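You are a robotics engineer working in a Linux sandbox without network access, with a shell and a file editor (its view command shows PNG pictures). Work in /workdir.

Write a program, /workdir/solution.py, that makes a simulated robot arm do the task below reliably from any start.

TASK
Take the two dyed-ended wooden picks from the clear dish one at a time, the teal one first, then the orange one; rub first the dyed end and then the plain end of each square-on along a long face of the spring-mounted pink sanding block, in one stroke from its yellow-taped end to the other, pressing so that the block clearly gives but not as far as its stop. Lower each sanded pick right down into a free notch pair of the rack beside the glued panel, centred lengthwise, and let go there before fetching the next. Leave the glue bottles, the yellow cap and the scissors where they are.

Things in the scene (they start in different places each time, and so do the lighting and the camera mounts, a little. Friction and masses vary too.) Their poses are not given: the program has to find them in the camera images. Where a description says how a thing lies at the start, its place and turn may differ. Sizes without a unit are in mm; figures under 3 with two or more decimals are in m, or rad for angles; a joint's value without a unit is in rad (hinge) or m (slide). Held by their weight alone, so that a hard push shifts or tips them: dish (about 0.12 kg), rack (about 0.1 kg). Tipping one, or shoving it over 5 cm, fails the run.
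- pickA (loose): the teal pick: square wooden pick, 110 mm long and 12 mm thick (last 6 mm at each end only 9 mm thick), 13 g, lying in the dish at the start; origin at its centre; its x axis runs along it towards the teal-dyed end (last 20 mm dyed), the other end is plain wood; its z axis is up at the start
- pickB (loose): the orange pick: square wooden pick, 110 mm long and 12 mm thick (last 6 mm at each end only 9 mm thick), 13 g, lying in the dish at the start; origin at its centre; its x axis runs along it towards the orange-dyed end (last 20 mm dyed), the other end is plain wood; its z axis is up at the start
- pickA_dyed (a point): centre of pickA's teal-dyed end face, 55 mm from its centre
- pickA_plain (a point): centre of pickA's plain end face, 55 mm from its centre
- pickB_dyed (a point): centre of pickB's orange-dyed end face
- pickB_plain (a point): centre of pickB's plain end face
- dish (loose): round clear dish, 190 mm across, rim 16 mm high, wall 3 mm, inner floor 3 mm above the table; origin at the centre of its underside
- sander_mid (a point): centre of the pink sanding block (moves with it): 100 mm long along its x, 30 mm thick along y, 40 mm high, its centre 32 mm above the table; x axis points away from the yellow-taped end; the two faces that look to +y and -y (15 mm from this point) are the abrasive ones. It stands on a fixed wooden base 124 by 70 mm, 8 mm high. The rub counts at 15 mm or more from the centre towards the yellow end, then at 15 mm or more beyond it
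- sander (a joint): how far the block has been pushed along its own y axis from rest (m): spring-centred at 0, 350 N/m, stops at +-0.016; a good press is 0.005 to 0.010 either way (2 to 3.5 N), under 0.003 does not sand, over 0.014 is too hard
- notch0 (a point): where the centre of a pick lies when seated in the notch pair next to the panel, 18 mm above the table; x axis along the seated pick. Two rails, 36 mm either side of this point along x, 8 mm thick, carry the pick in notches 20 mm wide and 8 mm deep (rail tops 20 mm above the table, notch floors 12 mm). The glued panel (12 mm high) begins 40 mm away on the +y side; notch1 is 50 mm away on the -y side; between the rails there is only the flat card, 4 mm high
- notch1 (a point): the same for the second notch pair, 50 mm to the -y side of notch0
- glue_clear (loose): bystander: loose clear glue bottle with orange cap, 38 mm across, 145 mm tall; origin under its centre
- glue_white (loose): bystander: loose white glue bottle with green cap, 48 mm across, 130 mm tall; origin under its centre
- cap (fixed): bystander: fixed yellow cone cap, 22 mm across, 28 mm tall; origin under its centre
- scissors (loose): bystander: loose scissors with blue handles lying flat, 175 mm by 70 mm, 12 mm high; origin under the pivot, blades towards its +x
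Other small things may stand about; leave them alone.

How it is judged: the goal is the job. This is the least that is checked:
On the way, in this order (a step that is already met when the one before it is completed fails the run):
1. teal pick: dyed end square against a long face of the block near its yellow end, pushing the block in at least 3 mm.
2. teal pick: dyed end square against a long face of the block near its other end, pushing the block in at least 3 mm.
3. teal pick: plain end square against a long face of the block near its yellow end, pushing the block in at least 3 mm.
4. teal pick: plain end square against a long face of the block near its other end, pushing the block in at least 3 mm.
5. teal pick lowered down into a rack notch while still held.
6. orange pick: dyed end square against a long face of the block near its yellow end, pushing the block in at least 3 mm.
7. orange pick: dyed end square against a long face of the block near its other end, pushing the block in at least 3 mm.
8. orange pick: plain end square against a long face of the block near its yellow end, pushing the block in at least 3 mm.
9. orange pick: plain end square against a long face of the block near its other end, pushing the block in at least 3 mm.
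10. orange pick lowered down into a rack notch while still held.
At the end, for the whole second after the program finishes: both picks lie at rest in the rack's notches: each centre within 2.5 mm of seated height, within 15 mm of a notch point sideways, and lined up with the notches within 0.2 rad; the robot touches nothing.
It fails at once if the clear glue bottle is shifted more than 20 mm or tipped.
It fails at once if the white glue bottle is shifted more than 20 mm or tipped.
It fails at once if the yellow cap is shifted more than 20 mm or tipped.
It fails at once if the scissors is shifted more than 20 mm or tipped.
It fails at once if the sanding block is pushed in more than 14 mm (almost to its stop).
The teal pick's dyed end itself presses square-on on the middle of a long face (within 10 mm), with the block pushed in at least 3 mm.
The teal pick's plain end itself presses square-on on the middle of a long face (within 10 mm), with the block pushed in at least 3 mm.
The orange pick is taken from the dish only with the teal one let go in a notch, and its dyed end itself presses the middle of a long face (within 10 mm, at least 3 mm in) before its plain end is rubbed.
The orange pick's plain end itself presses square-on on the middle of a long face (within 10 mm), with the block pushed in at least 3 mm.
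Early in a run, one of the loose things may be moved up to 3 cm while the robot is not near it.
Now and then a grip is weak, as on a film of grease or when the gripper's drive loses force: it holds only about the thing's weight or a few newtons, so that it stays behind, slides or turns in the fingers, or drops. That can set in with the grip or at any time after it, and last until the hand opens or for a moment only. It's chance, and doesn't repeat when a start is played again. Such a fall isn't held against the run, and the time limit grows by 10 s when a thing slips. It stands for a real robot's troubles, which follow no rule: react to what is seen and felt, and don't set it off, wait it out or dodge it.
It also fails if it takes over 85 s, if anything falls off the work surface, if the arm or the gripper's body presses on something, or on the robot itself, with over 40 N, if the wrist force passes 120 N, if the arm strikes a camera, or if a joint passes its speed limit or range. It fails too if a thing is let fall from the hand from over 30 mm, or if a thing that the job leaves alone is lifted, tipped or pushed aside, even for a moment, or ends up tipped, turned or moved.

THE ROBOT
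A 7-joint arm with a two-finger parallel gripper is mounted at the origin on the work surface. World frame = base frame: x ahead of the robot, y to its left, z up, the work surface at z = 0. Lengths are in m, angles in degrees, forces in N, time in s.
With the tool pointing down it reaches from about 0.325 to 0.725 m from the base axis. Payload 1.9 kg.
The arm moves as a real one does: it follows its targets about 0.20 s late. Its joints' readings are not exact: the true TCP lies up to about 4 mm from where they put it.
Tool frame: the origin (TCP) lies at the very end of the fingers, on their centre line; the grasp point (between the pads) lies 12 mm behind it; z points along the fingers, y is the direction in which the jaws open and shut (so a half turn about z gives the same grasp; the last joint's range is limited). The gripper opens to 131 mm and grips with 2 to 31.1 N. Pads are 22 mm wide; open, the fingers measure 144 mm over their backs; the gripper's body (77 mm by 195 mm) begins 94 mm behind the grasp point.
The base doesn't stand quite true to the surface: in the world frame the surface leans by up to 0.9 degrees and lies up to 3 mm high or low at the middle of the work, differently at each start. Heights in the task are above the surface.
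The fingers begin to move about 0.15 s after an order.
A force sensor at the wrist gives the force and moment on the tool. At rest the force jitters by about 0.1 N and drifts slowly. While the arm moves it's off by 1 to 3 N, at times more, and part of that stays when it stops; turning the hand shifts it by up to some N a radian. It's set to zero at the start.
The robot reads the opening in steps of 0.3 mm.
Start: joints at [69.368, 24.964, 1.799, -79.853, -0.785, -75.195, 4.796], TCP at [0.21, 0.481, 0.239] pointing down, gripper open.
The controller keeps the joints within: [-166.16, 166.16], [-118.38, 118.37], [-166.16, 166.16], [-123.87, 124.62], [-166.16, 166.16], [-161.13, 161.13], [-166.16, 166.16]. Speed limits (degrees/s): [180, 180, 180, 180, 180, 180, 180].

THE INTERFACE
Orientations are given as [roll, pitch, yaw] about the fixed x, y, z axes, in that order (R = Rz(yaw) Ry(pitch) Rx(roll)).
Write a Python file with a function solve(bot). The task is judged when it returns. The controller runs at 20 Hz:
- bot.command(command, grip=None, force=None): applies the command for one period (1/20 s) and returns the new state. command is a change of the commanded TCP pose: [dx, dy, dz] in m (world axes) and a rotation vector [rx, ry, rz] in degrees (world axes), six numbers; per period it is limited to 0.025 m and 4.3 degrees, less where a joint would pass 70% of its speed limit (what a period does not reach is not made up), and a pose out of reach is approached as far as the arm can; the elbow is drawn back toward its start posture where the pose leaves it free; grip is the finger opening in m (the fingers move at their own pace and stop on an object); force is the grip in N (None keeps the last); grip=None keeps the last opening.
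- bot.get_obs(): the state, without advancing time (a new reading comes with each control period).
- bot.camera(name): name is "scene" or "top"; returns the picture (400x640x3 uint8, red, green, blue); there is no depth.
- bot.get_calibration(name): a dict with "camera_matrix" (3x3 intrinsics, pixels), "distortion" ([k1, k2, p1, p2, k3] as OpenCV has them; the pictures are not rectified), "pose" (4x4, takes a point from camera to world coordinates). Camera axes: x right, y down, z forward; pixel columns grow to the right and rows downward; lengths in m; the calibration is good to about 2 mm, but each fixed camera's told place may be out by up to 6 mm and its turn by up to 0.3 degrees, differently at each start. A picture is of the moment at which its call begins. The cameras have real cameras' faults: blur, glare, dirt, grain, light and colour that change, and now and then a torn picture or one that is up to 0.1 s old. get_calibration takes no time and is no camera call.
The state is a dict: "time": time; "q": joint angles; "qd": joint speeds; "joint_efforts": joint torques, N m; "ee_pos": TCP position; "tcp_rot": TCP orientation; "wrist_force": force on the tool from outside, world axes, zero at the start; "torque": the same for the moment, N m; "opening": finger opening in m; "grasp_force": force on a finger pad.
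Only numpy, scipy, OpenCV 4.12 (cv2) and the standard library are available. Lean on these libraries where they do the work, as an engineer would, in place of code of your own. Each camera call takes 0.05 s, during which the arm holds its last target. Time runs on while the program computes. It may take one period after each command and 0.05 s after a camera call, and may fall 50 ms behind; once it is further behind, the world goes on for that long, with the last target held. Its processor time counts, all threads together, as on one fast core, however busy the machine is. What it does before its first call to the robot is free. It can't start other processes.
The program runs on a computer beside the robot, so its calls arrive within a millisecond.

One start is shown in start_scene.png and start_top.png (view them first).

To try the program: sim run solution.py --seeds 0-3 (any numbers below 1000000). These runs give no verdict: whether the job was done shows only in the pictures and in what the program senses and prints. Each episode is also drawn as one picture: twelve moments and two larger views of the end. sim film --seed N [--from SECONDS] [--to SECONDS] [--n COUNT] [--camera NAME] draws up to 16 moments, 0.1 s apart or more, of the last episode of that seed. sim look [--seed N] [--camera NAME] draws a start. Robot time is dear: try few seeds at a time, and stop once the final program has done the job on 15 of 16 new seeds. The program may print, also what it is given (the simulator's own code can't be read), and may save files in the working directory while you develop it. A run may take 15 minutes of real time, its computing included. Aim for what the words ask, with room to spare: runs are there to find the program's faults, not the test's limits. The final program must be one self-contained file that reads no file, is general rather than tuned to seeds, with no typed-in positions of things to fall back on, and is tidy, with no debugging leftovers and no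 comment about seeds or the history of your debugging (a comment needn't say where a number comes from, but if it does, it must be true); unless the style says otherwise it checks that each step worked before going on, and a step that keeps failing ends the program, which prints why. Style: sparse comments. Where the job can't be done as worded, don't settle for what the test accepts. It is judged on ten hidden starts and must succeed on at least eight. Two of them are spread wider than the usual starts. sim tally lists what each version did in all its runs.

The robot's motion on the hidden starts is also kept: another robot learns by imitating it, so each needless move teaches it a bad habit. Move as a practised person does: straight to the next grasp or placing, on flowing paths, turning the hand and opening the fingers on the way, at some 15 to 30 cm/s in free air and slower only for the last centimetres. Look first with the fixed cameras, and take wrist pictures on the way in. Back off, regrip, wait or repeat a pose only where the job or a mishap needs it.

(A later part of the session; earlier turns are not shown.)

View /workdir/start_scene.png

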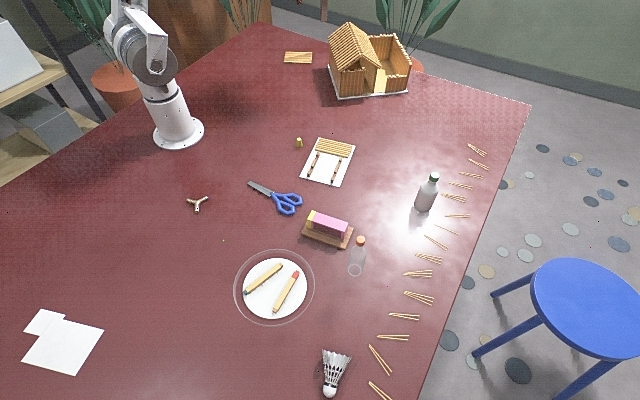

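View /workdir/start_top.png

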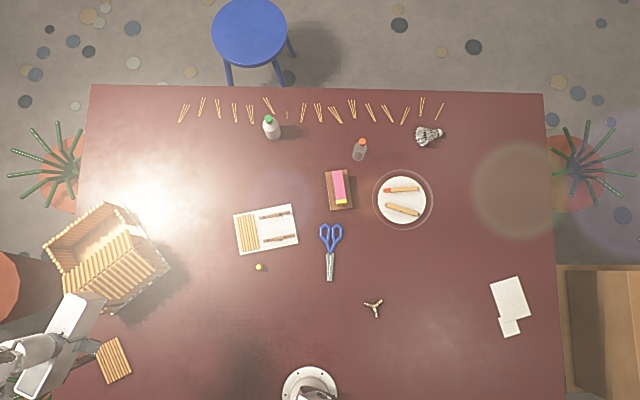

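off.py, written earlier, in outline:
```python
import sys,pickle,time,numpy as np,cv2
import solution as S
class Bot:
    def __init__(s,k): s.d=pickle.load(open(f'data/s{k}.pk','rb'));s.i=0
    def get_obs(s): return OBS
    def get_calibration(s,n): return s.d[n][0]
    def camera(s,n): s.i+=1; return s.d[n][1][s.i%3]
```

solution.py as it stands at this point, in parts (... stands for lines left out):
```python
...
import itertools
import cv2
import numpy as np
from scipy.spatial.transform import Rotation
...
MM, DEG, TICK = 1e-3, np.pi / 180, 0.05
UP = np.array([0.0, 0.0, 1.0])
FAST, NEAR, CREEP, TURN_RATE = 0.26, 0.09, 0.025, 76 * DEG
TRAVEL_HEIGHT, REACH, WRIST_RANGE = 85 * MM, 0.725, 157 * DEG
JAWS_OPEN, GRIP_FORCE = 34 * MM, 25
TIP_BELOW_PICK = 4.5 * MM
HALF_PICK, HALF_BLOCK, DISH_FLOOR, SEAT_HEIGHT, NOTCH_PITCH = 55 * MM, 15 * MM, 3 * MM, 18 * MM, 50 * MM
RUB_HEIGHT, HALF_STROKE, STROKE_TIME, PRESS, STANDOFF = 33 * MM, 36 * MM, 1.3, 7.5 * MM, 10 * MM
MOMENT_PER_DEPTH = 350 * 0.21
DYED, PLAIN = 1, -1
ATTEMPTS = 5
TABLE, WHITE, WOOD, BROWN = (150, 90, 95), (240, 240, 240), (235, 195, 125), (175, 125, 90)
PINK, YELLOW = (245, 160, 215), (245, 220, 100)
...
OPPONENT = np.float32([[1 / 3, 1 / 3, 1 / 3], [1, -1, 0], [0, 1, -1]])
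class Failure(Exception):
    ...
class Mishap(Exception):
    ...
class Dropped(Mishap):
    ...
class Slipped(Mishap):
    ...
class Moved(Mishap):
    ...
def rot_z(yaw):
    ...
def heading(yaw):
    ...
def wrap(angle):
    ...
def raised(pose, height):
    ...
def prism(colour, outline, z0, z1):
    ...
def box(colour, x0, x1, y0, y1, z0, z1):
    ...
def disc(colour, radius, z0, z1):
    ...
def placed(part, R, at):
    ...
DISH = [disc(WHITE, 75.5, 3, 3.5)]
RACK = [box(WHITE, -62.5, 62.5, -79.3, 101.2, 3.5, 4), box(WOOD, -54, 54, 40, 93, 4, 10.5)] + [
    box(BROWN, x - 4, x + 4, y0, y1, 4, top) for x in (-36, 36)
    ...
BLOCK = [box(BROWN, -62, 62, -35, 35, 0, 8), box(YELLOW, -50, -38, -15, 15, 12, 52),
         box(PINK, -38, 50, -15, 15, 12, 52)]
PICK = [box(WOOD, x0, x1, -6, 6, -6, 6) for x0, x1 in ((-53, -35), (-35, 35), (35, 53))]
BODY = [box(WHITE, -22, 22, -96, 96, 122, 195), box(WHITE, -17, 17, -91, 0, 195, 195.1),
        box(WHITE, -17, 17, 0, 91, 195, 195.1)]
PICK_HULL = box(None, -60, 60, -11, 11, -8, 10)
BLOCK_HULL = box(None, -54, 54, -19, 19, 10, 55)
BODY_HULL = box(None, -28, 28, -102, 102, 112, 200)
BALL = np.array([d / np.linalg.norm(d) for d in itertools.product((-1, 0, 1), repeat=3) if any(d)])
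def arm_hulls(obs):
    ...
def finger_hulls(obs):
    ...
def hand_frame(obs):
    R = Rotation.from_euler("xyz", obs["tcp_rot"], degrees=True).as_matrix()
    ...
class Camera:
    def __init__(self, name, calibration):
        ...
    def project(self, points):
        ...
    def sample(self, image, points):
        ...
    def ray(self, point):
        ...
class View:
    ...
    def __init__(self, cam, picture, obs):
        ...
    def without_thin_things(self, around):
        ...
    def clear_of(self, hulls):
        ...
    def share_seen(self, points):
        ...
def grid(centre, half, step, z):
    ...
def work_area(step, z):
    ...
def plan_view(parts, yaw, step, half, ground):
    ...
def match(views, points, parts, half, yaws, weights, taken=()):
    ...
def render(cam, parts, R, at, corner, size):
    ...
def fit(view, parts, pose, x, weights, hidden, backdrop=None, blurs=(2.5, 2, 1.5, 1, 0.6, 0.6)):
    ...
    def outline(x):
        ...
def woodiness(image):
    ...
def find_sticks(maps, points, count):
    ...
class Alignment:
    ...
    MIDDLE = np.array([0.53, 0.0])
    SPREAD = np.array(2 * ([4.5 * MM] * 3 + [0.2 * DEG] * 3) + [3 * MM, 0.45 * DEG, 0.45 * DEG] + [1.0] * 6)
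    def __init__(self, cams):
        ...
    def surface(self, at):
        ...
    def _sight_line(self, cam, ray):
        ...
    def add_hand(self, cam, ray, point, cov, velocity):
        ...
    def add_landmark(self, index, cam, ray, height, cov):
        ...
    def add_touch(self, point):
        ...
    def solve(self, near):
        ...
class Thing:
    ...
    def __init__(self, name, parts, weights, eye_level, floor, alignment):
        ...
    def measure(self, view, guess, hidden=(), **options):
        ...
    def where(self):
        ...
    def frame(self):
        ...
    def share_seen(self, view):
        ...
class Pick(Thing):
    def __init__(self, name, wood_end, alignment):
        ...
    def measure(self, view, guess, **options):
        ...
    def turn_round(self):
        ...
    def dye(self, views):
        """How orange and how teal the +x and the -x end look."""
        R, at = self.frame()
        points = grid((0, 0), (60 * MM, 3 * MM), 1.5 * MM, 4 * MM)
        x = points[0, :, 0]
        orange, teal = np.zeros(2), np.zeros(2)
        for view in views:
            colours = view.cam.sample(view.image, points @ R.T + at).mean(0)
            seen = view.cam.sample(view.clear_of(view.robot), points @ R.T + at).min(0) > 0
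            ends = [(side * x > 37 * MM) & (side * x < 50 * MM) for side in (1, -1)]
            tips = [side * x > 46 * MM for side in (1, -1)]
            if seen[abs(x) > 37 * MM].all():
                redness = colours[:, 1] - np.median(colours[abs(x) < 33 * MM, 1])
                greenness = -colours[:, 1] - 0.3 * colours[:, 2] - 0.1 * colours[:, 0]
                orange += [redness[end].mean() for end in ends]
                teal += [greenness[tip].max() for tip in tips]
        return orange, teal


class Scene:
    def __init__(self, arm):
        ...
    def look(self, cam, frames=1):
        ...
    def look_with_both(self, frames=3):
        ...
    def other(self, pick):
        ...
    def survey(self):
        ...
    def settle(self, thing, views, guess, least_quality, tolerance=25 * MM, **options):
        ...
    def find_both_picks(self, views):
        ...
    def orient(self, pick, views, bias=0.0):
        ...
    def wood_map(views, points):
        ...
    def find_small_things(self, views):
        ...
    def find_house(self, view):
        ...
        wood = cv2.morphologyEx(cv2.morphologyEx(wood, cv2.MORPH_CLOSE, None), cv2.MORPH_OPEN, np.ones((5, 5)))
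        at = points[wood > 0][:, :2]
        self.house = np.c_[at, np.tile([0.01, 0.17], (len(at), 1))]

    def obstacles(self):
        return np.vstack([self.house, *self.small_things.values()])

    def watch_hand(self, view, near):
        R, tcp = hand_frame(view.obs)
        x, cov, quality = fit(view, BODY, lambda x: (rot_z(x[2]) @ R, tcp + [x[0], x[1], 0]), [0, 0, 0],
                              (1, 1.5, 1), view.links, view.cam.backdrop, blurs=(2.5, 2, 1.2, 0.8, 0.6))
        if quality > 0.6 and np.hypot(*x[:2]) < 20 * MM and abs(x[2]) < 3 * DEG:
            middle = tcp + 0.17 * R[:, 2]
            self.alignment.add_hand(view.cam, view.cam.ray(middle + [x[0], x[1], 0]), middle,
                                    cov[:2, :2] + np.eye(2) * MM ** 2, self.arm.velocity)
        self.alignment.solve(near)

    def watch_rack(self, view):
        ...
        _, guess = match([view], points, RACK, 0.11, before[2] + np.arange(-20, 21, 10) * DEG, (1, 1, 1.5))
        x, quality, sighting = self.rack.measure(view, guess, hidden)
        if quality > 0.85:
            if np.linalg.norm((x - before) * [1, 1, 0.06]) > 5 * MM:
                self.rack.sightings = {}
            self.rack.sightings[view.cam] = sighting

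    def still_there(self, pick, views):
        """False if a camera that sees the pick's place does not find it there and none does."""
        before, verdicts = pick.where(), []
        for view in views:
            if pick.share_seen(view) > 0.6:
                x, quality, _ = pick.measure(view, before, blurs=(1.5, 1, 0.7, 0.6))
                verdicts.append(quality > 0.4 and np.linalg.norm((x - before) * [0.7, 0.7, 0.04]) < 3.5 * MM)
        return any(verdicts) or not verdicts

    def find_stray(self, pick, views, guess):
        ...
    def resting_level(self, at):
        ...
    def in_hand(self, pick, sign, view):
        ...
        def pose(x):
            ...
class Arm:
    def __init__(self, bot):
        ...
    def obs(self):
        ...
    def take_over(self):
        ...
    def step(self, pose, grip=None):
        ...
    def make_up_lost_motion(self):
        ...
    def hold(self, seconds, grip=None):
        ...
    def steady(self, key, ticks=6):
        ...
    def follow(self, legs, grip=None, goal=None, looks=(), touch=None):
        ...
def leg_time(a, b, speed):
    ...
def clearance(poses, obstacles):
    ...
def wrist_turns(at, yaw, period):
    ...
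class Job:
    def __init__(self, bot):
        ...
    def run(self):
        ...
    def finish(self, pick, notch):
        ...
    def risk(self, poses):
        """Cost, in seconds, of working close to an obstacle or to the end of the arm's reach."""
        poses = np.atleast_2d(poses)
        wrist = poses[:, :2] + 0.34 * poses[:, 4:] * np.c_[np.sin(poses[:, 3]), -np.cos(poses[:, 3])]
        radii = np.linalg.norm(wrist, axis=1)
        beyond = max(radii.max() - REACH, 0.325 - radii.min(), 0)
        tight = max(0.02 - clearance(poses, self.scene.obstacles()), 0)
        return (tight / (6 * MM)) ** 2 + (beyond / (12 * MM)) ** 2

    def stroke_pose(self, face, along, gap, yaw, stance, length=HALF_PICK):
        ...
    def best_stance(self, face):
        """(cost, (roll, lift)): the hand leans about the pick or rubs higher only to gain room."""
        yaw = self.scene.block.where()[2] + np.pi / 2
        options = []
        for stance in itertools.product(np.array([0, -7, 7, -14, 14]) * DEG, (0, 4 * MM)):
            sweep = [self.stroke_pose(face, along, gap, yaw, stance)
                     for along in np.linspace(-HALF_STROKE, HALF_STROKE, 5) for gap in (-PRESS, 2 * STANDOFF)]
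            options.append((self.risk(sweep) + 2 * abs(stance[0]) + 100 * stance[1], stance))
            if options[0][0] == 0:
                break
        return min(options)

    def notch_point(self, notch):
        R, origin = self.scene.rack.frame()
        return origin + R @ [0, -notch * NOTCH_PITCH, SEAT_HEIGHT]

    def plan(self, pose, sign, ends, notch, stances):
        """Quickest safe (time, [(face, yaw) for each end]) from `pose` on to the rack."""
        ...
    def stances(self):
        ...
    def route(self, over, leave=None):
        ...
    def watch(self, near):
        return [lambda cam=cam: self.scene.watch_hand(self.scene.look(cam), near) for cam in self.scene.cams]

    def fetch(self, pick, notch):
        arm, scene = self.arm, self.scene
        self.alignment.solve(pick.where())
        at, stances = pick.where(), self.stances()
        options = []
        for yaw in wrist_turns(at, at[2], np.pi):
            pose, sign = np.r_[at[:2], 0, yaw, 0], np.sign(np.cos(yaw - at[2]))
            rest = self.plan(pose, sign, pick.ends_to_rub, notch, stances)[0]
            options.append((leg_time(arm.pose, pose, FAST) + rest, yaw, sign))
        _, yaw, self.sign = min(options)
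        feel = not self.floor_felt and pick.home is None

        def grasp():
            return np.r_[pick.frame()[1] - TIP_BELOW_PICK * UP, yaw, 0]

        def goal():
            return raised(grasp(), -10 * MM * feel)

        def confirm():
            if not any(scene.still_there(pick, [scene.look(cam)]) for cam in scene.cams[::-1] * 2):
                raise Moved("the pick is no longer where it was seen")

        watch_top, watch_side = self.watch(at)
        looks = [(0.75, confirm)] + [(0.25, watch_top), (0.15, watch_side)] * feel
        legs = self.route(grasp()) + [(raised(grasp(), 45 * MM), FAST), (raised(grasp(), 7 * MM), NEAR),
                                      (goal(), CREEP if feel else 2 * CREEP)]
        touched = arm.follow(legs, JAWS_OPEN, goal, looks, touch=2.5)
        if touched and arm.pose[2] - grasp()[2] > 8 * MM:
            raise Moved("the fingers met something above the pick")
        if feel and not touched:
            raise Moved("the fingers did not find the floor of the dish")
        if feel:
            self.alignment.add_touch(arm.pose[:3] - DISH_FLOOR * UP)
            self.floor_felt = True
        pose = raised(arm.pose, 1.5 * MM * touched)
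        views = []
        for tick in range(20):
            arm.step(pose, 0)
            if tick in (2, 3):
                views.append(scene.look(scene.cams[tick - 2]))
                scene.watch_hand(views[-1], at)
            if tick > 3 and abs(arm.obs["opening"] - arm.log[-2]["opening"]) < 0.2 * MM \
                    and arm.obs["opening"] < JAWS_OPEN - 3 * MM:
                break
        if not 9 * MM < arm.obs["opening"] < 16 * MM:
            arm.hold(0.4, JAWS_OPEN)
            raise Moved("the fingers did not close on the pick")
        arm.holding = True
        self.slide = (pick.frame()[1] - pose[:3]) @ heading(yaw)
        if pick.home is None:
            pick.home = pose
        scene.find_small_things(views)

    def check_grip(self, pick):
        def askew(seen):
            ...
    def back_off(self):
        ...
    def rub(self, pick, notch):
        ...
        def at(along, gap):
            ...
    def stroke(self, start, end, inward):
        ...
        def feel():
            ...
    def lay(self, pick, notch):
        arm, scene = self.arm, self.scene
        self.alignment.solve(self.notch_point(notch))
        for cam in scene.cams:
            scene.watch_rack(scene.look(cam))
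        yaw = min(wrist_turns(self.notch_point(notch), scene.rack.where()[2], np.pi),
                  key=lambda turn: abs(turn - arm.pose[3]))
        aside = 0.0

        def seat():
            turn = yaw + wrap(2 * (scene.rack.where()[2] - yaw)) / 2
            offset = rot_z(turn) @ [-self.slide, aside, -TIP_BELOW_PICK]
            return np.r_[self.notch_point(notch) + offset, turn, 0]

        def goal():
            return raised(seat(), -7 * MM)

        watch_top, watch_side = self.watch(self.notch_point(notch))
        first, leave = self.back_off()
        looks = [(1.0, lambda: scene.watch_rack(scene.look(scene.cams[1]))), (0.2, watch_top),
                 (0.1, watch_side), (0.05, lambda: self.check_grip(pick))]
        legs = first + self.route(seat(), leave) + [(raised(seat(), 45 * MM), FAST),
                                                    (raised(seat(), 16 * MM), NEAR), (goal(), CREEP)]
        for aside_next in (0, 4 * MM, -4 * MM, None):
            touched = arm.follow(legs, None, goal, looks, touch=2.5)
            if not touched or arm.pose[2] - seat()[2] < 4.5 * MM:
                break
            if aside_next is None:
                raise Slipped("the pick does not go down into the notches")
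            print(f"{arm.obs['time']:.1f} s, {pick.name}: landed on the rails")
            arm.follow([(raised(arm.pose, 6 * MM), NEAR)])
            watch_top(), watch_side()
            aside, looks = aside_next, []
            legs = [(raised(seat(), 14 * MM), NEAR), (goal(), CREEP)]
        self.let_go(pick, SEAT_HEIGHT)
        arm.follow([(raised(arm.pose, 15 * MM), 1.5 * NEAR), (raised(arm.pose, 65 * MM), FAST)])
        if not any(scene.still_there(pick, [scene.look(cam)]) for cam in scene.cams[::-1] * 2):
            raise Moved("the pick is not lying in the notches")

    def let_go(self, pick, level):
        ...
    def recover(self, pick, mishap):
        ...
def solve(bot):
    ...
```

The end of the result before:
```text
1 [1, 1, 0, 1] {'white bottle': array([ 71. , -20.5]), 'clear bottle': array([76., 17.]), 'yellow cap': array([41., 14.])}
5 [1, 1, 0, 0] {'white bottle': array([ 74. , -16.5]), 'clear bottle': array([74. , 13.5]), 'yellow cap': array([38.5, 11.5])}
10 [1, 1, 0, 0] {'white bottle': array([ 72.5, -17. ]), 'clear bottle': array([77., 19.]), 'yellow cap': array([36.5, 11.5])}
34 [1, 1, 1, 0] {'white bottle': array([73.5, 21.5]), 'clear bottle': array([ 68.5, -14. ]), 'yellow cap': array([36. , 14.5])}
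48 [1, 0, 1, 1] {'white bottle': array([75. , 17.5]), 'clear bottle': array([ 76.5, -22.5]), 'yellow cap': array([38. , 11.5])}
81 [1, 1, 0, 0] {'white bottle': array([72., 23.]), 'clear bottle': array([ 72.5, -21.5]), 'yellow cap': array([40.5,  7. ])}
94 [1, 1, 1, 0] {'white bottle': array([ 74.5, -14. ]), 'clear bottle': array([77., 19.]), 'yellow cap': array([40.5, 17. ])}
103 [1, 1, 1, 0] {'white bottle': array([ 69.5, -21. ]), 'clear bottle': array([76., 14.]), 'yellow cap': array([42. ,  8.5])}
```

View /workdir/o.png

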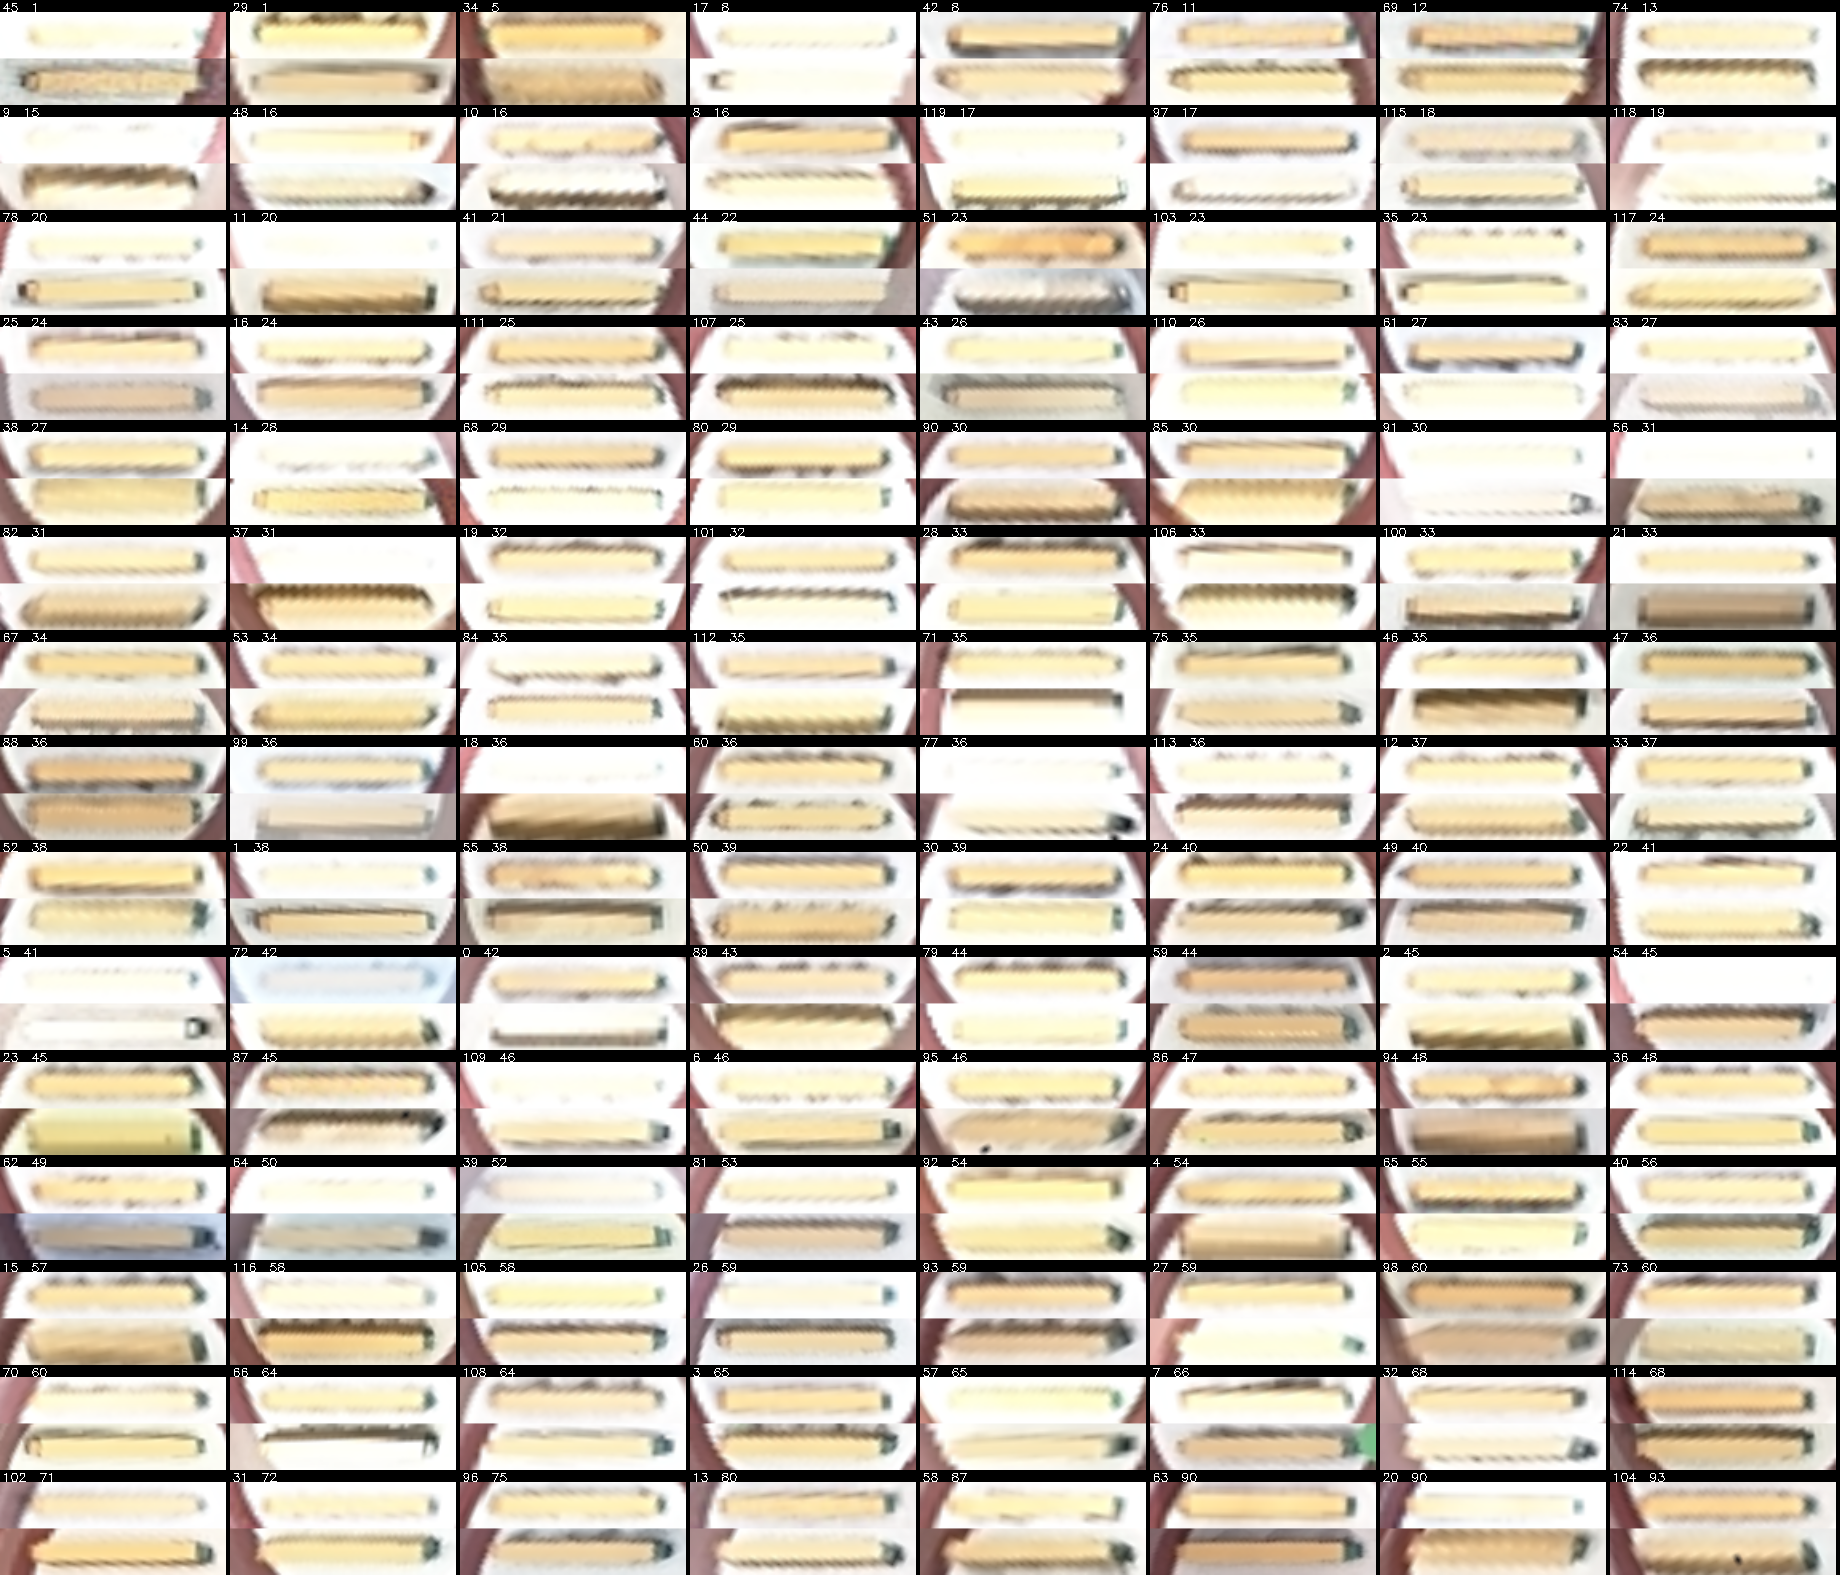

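```bash
cd /workdir; cat > tips2.py <<'E'
import pickle,numpy as np,cv2
from solution import OPPONENT
from scipy.optimize import minimize
np.set_printoptions(precision=2,suppress=True,linewidth=200)
D=pickle.load(open('tips.pk','rb'));x=np.arange(-70,71)
def feats(zones,bg):
  F=[]
  for k,(im,bk,_) in D.items():
    f=0
    for c in (0,1):
        a=(im[c][11:18].astype(float)@OPPONENT.T).mean(0);b=bk[c][11:18].mean(0)
        g=lambda s:np.concatenate([a[(s*x>=l)&(s*x<h)].mean(0) for l,h in zones]+[b[(s*x>=50)&(s*x<58)].mean(0)[1:2]]*bg)
        f=f+g(1)-g(-1)
    F.append(f*(-1 if k in(29,34,48) else 1))
  return np.array(F)
def tr(F): return minimize(lambda w:np.logaddexp(0,-F@w).sum()+30*w@w,np.zeros(F.shape[1])).x
for z in ([(49,56)],[(48,54)],[(50,58)],[(42,48),(49,56)],[(42,48),(48,54),(54,60)]):
  for bg in(0,1):
    F=feats(z,bg);m=np.array([F[i]@tr(np.delete(F,i,0)) for i in range(len(F))]);o=np.argsort(m)[:6]
    print(z,bg,tr(F)*10,o,m[o],np.median(m).round(1))
E
python3 tips2.py
```

```text
[(49, 56)] 0 [-0.14 -2.26  0.52] [69 48 17 10  9 97] [1.54 1.8  2.2  2.28 2.39 2.42] 7.4
[(49, 56)] 1 [-0.15 -2.21  0.57  0.23] [ 48  17  97  69   9 119] [1.87 2.02 2.1  2.13 2.27 2.48] 7.3
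[(48, 54)] 0 [-0.14 -2.43  0.62] [ 69  10  51 119  46  11] [1.06 1.24 1.7  2.05 2.19 2.5 ] 7.0
[(48, 54)] 1 [-0.16 -2.43  0.66  0.2 ] [ 69  10 119  51  97  46] [1.46 1.63 1.79 1.83 2.31 2.42] 7.0
[(50, 58)] 0 [-0.14 -2.29  0.36] [48 69 45  9  8 17] [-0.47  1.72  1.81  2.07  2.16  2.19] 7.8
[(50, 58)] 1 [-0.14 -2.2   0.47  0.32] [48  9 17 29 97 74] [0.32 1.81 2.01 2.21 2.22 2.74] 7.3
[(42, 48), (49, 56)] 0 [ 0.84 -0.42 -0.11 -0.35 -1.43  0.2 ] [118  17  10   8  48   5] [0.6  1.48 1.92 3.14 3.92 3.95] 7.9
[(42, 48), (49, 56)] 1 [ 0.82 -0.43 -0.1  -0.34 -1.44  0.21  0.04] [118  17  10   8   5   9] [0.25 1.48 1.89 3.   3.92 3.94] 7.9
[(42, 48), (48, 54), (54, 60)] 0 [ 0.45 -0.31 -0.1  -0.02 -1.01 -0.08 -0.25 -0.89  0.05] [118 103  17   9  51  29] [1.34 2.01 2.29 3.21 3.33 3.77] 8.6
[(42, 48), (48, 54), (54, 60)] 1 [ 0.43 -0.3  -0.12  0.   -1.02 -0.12 -0.27 -0.85  0.01 -0.17] [118 103  17   9  51   8] [1.48 1.53 2.26 3.25 3.59 4.05] 8.7
```

```bash
cd /workdir; cat > ed.py <<'E'
s=open('solution.py').read()
def rep(a,b):
    global s
    assert s.count(a)==1,(s.count(a),a)
    s=s.replace(a,b)
def save(): open('solution.py','w').write(s)
E
python3 - <<'E'
from ed import *
rep('''            tips = [side * x > 46 * MM for side in (1, -1)]''','''            tips = [(side * x > 48.5 * MM) & (side * x < 56 * MM) for side in (1, -1)]''')
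rep('''greenness = -colours[:, 1] - 0.3 * colours[:, 2] - 0.1 * colours[:, 0]''','''greenness = colours @ [-0.06, -1, 0.23]''')
rep("greenness[tip].max()","greenness[tip].mean()")
rep("grid((0, 0), (60 * MM, 3 * MM), 1.5 * MM, 4 * MM)","grid((0, 0), (56 * MM, 3 * MM), MM, 4 * MM)")
rep('''        tight = max(0.02 - clearance''','''        tight = max(0.016 - clearance''')
rep("(tight / (6 * MM))","(tight / (5 * MM))")
rep("2 * abs(stance[0])","4 * abs(stance[0])")
rep('''    def notch_point(self''','''    def best_roll(self, at, yaw):
        rolls = np.array([0, -5, 5, -10, 10]) * DEG
        return min(rolls, key=lambda roll: self.risk(np.r_[at, yaw, roll]) + 10 * abs(roll))

    def notch_point(self''')
rep('''        feel = not self.floor_felt and pick.home is None

        def grasp():
            return np.r_[pick.frame()[1] - TIP_BELOW_PICK * UP, yaw, 0]
''','''        feel = not self.floor_felt and pick.home is None
        roll = self.best_roll(pick.frame()[1] - TIP_BELOW_PICK * UP, yaw)
        dip = abs(roll) * (JAWS_OPEN / 2 + 5 * MM)

        def grasp():
            return np.r_[pick.frame()[1] + (dip - TIP_BELOW_PICK) * UP, yaw, roll]
''')
rep("arm.pose[:3] - DISH_FLOOR * UP","arm.pose[:3] - (DISH_FLOOR + dip) * UP")
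rep('''            arm.step(pose, 0)
''','''            arm.step(raised(pose, -0.5 * dip * (tick > 1)), 0)
''')
rep('''        aside = 0.0

''','''        aside, roll = 0.0, self.best_roll(self.notch_point(notch) - TIP_BELOW_PICK * UP, yaw)

''')
rep('''[-self.slide, aside, -TIP_BELOW_PICK]
            return np.r_[self.notch_point(notch) + offset, turn, 0]''','''[-self.slide, aside + roll * TIP_BELOW_PICK, -TIP_BELOW_PICK]
            return np.r_[self.notch_point(notch) + offset, turn, roll]''')
rep('''                verdicts.append(quality > 0.4 and np.linalg.norm((x - before) * [0.7, 0.7, 0.04]) < 3.5 * MM)''','''                along, across, turn = (x - before) @ rot_z(before[2])
                verdicts.append(quality > 0.4 and np.linalg.norm([along / 7, across / 5, turn / 100]) < MM)''')
save()
E
cat > t7.py <<'E'
from off import *
for k in (1,5,10,34,48,81,94,103):
    b,j=make(k);sc=j.scene
    for p in (sc.teal,sc.orange):
        w=p.where();o=[]
        for c in sc.cams:
            x,q,_=p.measure(sc.look(c),w,blurs=(1.5,1,.7,.6));o+=[(x-w)@S.rot_z(w[2])*[1e3,1e3,57],round(float(q),2),c in p.sightings]
        print(k,p.name,*o)
E
cat > dbg_tail.py <<'E'

# ---- development instrumentation
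import pickle,time,sys,os
np.set_printoptions(precision=1,suppress=True,linewidth=200)
REC=dict(views=[],ev=[])
def _wrap(cls,name,post):
    f=getattr(cls,name)
    def g(self,*a,**k):
        r=f(self,*a,**k);post(self,r,*a,**k);return r
    setattr(cls,name,g)
def now(): return J.arm.obs['time']
def P(*a): print('%.2f'%now(),*a)
_fit=fit
LAST=[None]
def fit(*a,**k):
    LAST[0]=_fit(*a,**k);return LAST[0]
_wrap(Scene,'look',lambda s,r,*a,**k:REC['views'].append((r.cam.name,r.picture,r.obs,sys._getframe(2).f_code.co_name,r.cam.R,r.cam.at)))
_wrap(Scene,'watch_hand',lambda s,r,v,n:VERB and P('  hand',v.cam.name,LAST[0][0]*[1e3,1e3,57],'q%.2f'%LAST[0][2],'v',s.arm.velocity*1e3))
_wrap(Scene,'in_hand',lambda s,r,*a:(VERB or r is None or abs(r[1])>.09 or abs(r[0]-J.slide)>.005) and P('  held',r and np.array(r)*[1e3,57],'slide %.1f q%.2f'%(J.slide*1e3,LAST[0][2])))
_wrap(Scene,'still_there',lambda s,r,p,v:(VERB or not r) and P('  there',v[0].cam.name,r,(LAST[0][0]-p.where())@rot_z(p.where()[2])*[1e3,1e3,57],'q%.2f seen %.1f'%(LAST[0][2],p.share_seen(v[0]))))
_wr=Scene.watch_rack
def wr(s,v):
    b=s.rack.where();_wr(s,v);d=(s.rack.where()-b)*[1e3,1e3,57]
    if abs(d).max()>.01:P('  RACK moved',v.cam.name,d)
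Scene.watch_rack=wr
_at=Alignment.add_touch
def at_(s,p): P('touch-pred %.1f'%((p[2]-s.surface(p))*1e3));REC['ev'].append(('touch',now(),p));_at(s,p)
Alignment.add_touch=at_
_st=Job.stroke
def st(s,a,b,n):
    i=len(s.arm.log);rest=s.arm.steady('torque',4)
    try: return _st(s,a,b,n)
    finally:
        L=s.arm.log[i:];d=np.array([(o['torque']-rest)@np.cross(UP,n)/MOMENT_PER_DEPTH for o in L]);x=np.array([(o['ee_pos']-a[:3])@n for o in L])
        k=(d>.0015)&(np.arange(len(d))<len(d)-26);sl=np.polyfit(x[k],d[k],1)[0] if k.sum()>2 else 0
        P('stroke depth %.1f..%.1f face err %.1f -> %.1f slope %.2f roll %d'%(d[-26:].min()*1e3,d.max()*1e3,((x-d)[-26:][0]-STANDOFF)*1e3,((x-d)[-1]-STANDOFF)*1e3,sl,a[4]/DEG))
Job.stroke=st
_lg=Job.let_go
def lg(s,p,l):
    R,o=s.scene.rack.frame();P('let go',(s.arm.obs['ee_pos']+TIP_BELOW_PICK*UP-o)@R*1e3,'Fz %.1f'%(s.arm.obs['wrist_force'][2]-s.arm.log[-10]['wrist_force'][2]),'roll %d'%(s.arm.pose[4]/DEG));REC['ev'].append(('letgo',now(),s.arm.obs['ee_pos']));_lg(s,p,l)
Job.let_go=lg
_wrap(Arm,'step',lambda s,r,*a,**k:s.obs.update(cmd=s.pose.copy()))
def solve(bot):
    global J
    J=Job(bot)
    try:
        J.run();P('DONE')
    except Failure as f: P('STOP',f)
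    finally:
        a=J.arm;a.hold(.3);J.scene.look_with_both(1)
        T=np.diff([o['time'] for o in a.log[1:]]);print('start %.2f'%a.log[1]['time'],'stalls',T[T>.11].round(2).tolist())
        REC.update(log=a.log,cal={c.name:bot.get_calibration(c.name) for c in J.scene.cams},back={c.name:c.backdrop for c in J.scene.cams},rack=J.scene.rack.frame(),block=J.scene.block.frame(),dish=J.scene.dish.frame(),obst=J.scene.obstacles(),cams={c.name:(c.R,c.at) for c in J.scene.cams})
        pickle.dump(REC,open('runs/new_%d.pk'%time.time_ns(),'wb'))
E
cat > go.sh <<'E'
#!/bin/bash
# usage: go.sh VERB extra seeds...
mkdir -p runs; (cat solution.py dbg_tail.py; echo "VERB=$1"; [ "$2" != - ] && cat $2) > dbg.py; shift; shift
for s in "$@"; do sim run dbg.py --seeds $s | grep -v '^1 run\|printed:\|drawn' | sed 's/(forces smoothed.*limit)//'; mv runs/new_* runs/r$s.pk; done
E
chmod +x go.sh; export OMP_NUM_THREADS=1; python3 t7.py; ./go.sh 1 - 3 13
```

```text
1 teal pick [ 0.1 -0.3 -0.5] 0.98 True [0.8 0.5 0.1] 0.96 True
1 orange pick [ 5.6  0.6 -0.1] 0.98 True [ 3.2 -0.1  0.1] 0.96 True
5 teal pick [-0.6 -0.9 -0.2] 0.97 True [-2.8  1.7 -1.3] 0.52 True
5 orange pick [ 8.2  1.4 -0.4] 0.93 True [ 7.  -1.8 -0.6] 0.84 True
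10 teal pick [ 0.6  0.3 -0.1] 0.96 True [ 0.9 -0.7  0.1] 0.85 True
10 orange pick [ 8.2 -0.1 -0.1] 0.98 True [ 5.7 -0.8 -0.2] 0.87 True
34 teal pick [-0.5  0.2 -0.2] 0.94 True [0.5 0.1 0.3] 0.95 True
34 orange pick [4.1 0.5 0. ] 0.9 True [ 6.2  0.5 -0. ] 0.94 True
48 teal pick [ 2.9 -0.1 -0. ] 0.95 True [ 5.5 -0.6  0.8] 0.95 True
48 orange pick [ 2.  -0.6 -0.2] 0.98 True [-0.9  0.5  0.3] 0.92 True
81 teal pick [ 0.1 -0.1 -0.3] 0.99 True [ 0.7 -0.1  0.3] 0.97 True
81 orange pick [ 6.  -0.4 -0.2] 0.99 True [ 5.4 -0.2  0.1] 0.96 True
94 teal pick [ 1.1  0.8 -0.3] 0.98 True [-0.6 -2.2  1.1] 0.88 True
94 orange pick [-0.2 -1.1  0. ] 0.98 True [ 0.7  5.5 -0.1] 0.84 True
103 teal pick [-0.1 -0.4 -0. ] 0.98 True [-2.1  0.4  0.2] 0.97 True
103 orange pick [4.4 0.3 0. ] 0.98 True [ 6.4 -0.5  0.6] 0.95 True
seed 3: ran (37.58 s, 0.68 s of it while the program computed)
  peaks : {'wrist_N': 14.9, 'joint_speed': 0.52}
    4.03   there scene True [ 0.7 -0.6  0.4] q0.95 seen 1.0
    4.58   hand top [ 2.7 -7.3  0.5] q0.98 v [  16.7  -19.6 -138.7]
    4.72   hand scene [-4.2  5.   0.2] q0.97 v [ -3.   -4.3 -84. ]
    5.42 touch-pred -1.2
    5.58   hand top [ 0.5 -0.8  0.3] q0.98 v [-0.5 -0.1  0.9]
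    5.67   hand scene [-2.1  2.3  0.2] q0.96 v [10.2 16.6 -0.2]
    8.22   held [6.2 2.4] slide 0.5 q0.92
    10.57 stroke depth 6.4..7.5 face err -1.1 -> -0.8 slope 0.96 roll 0
    12.43   held [4.1 0.2] slide 0.5 q0.95
    14.62 stroke depth 6.3..8.1 face err 0.3 -> 0.7 slope 1.03 roll 0
    14.62   RACK moved top [21.1 -8.2 -0.3]
    16.77   hand top [1.4 0.4 0.2] q0.89 v [  -6.9  -83.  -116. ]
    16.93   hand scene [-0.3  2.9  0.6] q0.96 v [ -10.8  -11.6 -100.2]
    17.02   held [-0.3 -1.3] slide 0.5 q0.83
    17.82 let go [ 0.5 -0.6 19. ] Fz 3.7 roll 0
    18.93   there scene True [ 1.2 -0.2  2.8] q0.88 seen 0.7
    20.93   there scene True [2.8 2.6 1.5] q0.64 seen 1.0
    22.18   hand top [ 2.3  0.3 -0.6] q0.95 v [ 0.2 -0.4 -0.9]
    22.27   hand scene [-0.8  0.1  0.4] q0.93 v [ 3.4 10.7 -0.5]
    25.02   held [-2.8  0.9] slide -0.0 q0.93
    27.18 stroke depth 5.9..6.9 face err -5.5 -> -5.2 slope 0.99 roll 0
    29.02   held [-6.8  4.5] slide -0.0 q0.96
    31.43 stroke depth 6.5..8.1 face err 4.9 -> 4.8 slope 0.96 roll 0
    33.73   hand top [ 1.   0.6 -0.3] q0.91 v [  -7.6  -55.1 -120.2]
    33.88   hand scene [-0.6  3.1  0.6] q0.95 v [ -16.6   -4.5 -100.6]
    33.98   held [-0.5  1.9] slide -0.0 q0.89
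    34.73 let go [  1.1 -50.1  18.3] Fz 8.1 roll 0
    35.83   there scene True [ 532.8  124.9 -155.5] q0.89 seen 0.5
    35.83 DONE
    start 0.93 stalls [0.2, 0.15]
seed 13: ran (41.92 s, 1.77 s of it while the program computed)
  peaks : {'wrist_N': 13.64, 'joint_speed': 0.38}
    3.23   there scene True [-0.8 -0.6 -0.1] q0.97 seen 1.0
    3.77   hand top [5.5 1.6 0.3] q0.97 v [  11.   -14.8 -143.5]
    3.92   hand scene [-3.8  3.   0.6] q0.98 v [  1.6  -5.7 -80.8]
    4.58 touch-pred 2.2
    4.72   hand top [0.8 0.3 0.2] q0.96 v [-0.3  0.2  2.4]
    4.83   hand scene [-2.8  2.6  0.3] q0.98 v [-34.5  -8.2  -0.2]
    7.42   held None slide 1.3 q0.98
    9.78 stroke depth 6.1..7.3 face err -0.1 -> -1.0 slope 1.05 roll 0
    11.62   held [68.3 25.4] slide 1.3 q0.94
    11.97   held [94.4 30.2] slide 1.3 q0.93
    12.0 s, teal pick: the pick has shifted in the fingers
    14.47 let go [-35.5 355.1  10.5] Fz -0.5 roll 0
    17.55   there scene True [ 1.3  0.3 -1.2] q0.71 seen 1.0
    18.85   hand top [-5.2 -3.6  0.6] q0.93 v [-0.7  0.7 -6.1]
    18.95   hand scene [-3.  -0.5 -0. ] q0.96 v [-2.6  1.2 -4. ]
    19.6 s, teal pick: the fingers did not close on the pick
    22.41   there scene True [ 1.5  0.5 -0.1] q0.97 seen 1.0
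    23.66   hand top [ 0.8 -0.6  0.1] q0.94 v [ 0.9  0.8 -7.3]
    23.76   hand scene [-1.2  0.3  0.2] q0.98 v [ 0.7 -0.  -3.5]
    25.66   held [39.3 19.5] slide -0.1 q0.95
    26.01   held [-16.8 -19. ] slide -0.1 q0.92
    26.0 s, teal pick: the pick has shifted in the fingers
    28.46 let go [-35.6 353.6  11.6] Fz -0.6 roll 0
    31.57   there scene True [-0.1  0.2 -0.5] q0.71 seen 1.0
    32.88   hand top [-2.7 -0.3  0.9] q0.93 v [-2.3  0.6 -5.6]
    32.98   hand scene [-0.4 -0.   0.2] q0.96 v [-2.5  1.8 -3.7]
    33.7 s, teal pick: the fingers did not close on the pick
    36.47   there scene True [2.6 0.3 0.4] q0.96 seen 1.0
    37.72   hand top [ 0.4 -0.5  0.2] q0.95 v [ 1.1  0.5 -6.9]
    37.82   hand scene [-0.5 -0.   0.3] q0.98 v [ 0.6  0.1 -3.4]
    39.72   held [-22.5  59.7] slide -0.1 q0.36
    40.07   held [-20.   59.7] slide -0.1 q0.40
    40.1 s, teal pick: the pick has shifted in the fingers
    40.07 STOP the teal pick failed 5 times, last because the pick has shifted in the fingers
    start 0.93 stalls [0.2, 0.62, 0.61, 0.2, 0.67, 0.64, 0.2]
```

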